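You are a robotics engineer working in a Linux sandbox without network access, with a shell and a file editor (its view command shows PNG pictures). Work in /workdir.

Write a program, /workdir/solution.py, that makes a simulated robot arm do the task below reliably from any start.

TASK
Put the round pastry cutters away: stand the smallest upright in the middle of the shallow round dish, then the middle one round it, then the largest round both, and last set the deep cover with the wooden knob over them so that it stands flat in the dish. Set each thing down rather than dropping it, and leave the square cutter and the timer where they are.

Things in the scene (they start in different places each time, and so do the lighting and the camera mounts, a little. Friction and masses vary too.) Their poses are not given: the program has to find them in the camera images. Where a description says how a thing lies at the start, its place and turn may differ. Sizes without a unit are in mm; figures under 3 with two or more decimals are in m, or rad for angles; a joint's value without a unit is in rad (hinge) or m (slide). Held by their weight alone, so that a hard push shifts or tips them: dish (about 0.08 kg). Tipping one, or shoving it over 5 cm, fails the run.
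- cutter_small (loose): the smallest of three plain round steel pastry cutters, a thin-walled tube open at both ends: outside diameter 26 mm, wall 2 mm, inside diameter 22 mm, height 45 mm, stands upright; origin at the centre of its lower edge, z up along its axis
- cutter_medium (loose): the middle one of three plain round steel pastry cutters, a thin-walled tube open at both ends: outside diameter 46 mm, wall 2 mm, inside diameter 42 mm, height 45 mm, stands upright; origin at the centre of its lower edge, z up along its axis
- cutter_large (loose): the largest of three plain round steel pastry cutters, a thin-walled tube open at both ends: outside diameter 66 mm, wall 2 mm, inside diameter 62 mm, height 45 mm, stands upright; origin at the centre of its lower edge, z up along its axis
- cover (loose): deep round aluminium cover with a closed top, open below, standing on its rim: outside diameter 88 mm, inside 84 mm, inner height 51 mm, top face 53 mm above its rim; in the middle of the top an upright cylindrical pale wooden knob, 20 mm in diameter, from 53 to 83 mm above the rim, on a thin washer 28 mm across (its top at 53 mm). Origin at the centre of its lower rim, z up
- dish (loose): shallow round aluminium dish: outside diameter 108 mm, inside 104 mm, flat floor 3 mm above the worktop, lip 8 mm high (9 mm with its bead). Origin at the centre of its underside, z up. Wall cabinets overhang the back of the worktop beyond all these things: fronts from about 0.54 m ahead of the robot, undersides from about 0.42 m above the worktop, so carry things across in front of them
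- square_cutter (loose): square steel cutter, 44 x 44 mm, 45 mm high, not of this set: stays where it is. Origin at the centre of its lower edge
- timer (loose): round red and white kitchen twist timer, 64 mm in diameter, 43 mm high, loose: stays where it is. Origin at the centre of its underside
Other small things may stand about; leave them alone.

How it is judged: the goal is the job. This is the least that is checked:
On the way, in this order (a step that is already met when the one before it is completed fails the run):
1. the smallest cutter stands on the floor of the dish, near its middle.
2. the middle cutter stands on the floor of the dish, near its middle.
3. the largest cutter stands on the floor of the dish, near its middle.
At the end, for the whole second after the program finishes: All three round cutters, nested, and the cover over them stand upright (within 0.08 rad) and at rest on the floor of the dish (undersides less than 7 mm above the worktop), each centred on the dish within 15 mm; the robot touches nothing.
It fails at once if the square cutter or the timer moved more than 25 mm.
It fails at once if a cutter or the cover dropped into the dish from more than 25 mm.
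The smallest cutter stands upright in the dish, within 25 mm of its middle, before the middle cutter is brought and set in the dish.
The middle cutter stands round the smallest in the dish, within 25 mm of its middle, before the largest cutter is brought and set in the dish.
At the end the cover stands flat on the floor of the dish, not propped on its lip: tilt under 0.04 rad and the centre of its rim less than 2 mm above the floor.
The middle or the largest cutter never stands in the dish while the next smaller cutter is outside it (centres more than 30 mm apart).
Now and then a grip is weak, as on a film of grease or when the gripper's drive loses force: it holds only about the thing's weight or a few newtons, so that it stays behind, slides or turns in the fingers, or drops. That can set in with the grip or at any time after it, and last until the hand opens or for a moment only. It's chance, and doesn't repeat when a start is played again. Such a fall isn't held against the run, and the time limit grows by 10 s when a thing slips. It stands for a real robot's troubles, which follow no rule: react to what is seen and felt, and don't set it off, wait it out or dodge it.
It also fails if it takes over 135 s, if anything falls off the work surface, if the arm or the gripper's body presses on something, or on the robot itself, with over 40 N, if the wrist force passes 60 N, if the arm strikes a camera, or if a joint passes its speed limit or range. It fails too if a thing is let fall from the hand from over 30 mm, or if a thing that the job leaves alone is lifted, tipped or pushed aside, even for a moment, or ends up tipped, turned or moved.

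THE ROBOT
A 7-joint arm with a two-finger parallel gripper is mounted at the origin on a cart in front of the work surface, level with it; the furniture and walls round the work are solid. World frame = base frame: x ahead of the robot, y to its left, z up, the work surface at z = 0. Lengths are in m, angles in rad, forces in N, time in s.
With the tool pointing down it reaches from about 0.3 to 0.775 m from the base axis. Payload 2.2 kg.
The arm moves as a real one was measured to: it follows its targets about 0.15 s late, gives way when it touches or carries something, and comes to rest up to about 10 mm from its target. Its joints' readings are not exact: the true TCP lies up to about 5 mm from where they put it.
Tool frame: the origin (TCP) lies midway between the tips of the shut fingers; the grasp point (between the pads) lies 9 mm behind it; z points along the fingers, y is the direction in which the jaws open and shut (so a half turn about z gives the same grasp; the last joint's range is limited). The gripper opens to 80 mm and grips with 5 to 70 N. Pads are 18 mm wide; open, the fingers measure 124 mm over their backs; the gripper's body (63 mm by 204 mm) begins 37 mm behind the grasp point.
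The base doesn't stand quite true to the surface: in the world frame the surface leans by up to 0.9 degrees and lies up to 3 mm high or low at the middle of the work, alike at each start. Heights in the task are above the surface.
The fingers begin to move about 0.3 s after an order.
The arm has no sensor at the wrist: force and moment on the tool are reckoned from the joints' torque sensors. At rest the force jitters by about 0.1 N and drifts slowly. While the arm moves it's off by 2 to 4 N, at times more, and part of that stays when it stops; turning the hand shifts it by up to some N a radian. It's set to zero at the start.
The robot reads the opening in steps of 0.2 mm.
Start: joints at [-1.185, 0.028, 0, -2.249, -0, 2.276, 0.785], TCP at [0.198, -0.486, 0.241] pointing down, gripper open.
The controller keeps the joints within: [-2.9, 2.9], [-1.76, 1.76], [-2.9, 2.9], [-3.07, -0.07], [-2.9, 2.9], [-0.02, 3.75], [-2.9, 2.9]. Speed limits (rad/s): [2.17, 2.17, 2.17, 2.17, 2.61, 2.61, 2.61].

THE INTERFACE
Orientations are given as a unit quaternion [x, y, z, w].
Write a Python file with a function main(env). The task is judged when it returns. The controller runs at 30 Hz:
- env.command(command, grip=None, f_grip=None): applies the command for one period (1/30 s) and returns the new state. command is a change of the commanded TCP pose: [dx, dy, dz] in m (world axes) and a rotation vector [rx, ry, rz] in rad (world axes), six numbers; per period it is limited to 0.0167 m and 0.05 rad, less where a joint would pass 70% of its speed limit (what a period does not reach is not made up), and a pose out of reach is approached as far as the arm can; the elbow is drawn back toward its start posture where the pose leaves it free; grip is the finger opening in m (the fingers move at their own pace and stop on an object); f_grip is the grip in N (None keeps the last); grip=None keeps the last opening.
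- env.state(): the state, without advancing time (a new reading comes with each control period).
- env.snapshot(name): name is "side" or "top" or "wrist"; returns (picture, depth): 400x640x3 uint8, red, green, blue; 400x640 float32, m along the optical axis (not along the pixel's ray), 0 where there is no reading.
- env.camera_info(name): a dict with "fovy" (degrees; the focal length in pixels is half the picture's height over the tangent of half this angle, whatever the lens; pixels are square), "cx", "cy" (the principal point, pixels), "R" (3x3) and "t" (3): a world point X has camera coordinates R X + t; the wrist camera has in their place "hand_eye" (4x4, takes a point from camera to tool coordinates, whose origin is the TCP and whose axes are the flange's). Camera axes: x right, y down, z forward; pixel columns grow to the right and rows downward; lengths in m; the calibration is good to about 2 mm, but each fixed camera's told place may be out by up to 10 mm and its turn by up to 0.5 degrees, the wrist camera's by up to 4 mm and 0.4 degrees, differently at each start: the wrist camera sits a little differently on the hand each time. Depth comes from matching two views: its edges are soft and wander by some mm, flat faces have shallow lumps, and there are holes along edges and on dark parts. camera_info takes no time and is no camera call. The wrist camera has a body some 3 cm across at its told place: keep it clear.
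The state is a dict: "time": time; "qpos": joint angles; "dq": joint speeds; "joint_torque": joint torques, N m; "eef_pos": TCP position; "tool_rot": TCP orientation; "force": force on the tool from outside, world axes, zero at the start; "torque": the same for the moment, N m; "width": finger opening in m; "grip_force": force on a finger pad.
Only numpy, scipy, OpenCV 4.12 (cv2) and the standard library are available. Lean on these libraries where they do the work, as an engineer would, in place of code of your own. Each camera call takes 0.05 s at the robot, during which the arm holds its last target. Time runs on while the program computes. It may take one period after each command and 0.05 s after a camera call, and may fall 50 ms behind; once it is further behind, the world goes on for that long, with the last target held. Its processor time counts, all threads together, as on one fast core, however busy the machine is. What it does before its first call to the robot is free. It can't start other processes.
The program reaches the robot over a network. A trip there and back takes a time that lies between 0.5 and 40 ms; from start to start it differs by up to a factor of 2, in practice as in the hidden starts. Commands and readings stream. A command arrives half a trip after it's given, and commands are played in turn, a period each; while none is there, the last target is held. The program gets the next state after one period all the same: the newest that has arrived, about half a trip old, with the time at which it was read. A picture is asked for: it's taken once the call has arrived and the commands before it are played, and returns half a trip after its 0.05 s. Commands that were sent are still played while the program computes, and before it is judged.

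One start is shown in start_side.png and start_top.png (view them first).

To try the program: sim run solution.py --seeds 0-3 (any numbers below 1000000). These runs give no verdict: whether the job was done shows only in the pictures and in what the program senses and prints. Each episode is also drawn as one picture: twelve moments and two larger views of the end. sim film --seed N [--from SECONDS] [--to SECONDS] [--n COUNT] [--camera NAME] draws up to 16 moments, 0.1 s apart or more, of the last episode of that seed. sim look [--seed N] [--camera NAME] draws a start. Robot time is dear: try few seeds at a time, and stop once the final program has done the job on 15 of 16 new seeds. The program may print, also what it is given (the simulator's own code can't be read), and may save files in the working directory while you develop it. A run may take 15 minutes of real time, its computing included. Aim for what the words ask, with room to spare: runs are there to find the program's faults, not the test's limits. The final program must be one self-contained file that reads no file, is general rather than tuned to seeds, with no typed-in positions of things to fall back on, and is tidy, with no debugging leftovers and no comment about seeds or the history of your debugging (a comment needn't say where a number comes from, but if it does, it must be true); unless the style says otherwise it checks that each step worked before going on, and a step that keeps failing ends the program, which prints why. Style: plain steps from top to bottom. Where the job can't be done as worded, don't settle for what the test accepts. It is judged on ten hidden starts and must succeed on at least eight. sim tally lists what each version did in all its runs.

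View /workdir/start_side.png

View /workdir/start_top.png

```bash
cd /workdir; ls -la; sim --help; sim run --help; sim film --help; sim look --help; nproc; python3 -c "import cv2, scipy, numpy; print(cv2.__version__, scipy.__version__, numpy.__version__)"; python3 -c "import matplotlib"
```

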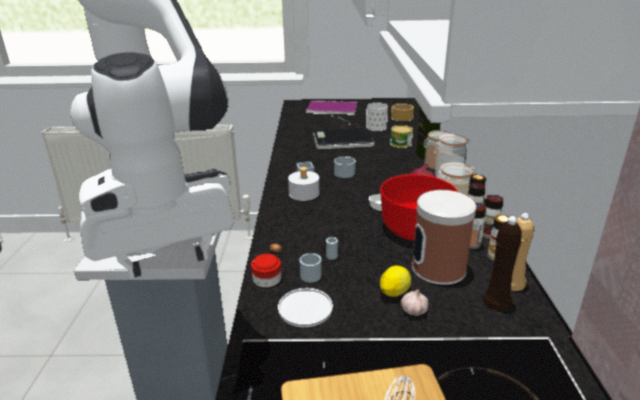

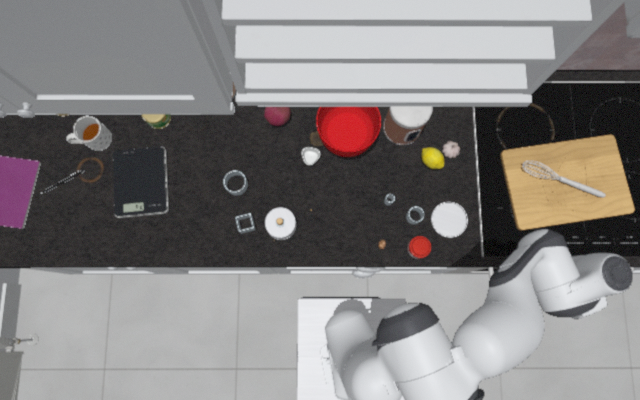

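```text
total 756
drwxr-xr-x  3 agent agent   4096 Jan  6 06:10 .
drwxr-xr-x 23 root  root    4096 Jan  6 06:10 ..
drwxr-xr-x  2 agent agent   4096 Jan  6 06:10 pics
-rw-r--r--  1 agent agent 390968 Jan  1  1970 start_side.png
-rw-r--r--  1 agent agent 366324 Jan  1  1970 start_top.png
usage: sim [-h] {run,look,film,tally} ...

positional arguments:
  {run,look,film,tally}

options:
  -h, --help            show this help message and exit
usage: sim run [-h] [--seeds SEEDS] [--film] program

positional arguments:
  program

options:
  -h, --help     show this help message and exit
  --seeds SEEDS
  --film
usage: sim film [-h] [--seed SEED] [--from START] [--to STOP] [--n N]
                [--camera CAMERA]

options:
  -h, --help       show this help message and exit
  --seed SEED
  --from START
  --to STOP
  --n N
  --camera CAMERA
usage: sim look [-h] [--seed SEED] [--camera CAMERA]

options:
  -h, --help       show this help message and exit
  --seed SEED
  --camera CAMERA
4
4.12.0 1.16.1 2.3.5
Traceback (most recent call last):
  File "<string>", line 1, in <module>
    import matplotlib
ModuleNotFoundError: No module named 'matplotlib'
```

```bash
cd /workdir; for s in 1 2 3 4 5 6; do sim look --seed $s --camera top; done; sim look --seed 1 --camera wrist; sim look --seed 2; ls pics; sim tally
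```

```text
picture: /workdir/pics/look_1.png
picture: /workdir/pics/look_2.png
picture: /workdir/pics/look_3.png
picture: /workdir/pics/look_4.png
picture: /workdir/pics/look_5.png
picture: /workdir/pics/look_6.png
picture: /workdir/pics/look_7.png
picture: /workdir/pics/look_8.png
look_1.png
look_2.png
look_3.png
look_4.png
look_5.png
look_6.png
look_7.png
look_8.png
no runs yet
```

```bash
cd /workdir; python3 -c "
import cv2,numpy as np
ims=[cv2.imread(f'pics/look_{i}.png') for i in range(1,9)]
print([i.shape for i in ims])
ims=[cv2.resize(i,(640,400)) for i in ims]
cv2.imwrite('m.png',np.vstack([np.hstack(ims[i:i+2]) for i in range(0,8,2)]))"
```

View /workdir/m.png

```text
[(400, 640, 3), (400, 640, 3), (400, 640, 3), (400, 640, 3), (400, 640, 3), (400, 640, 3), (400, 640, 3), (400, 640, 3)]
```

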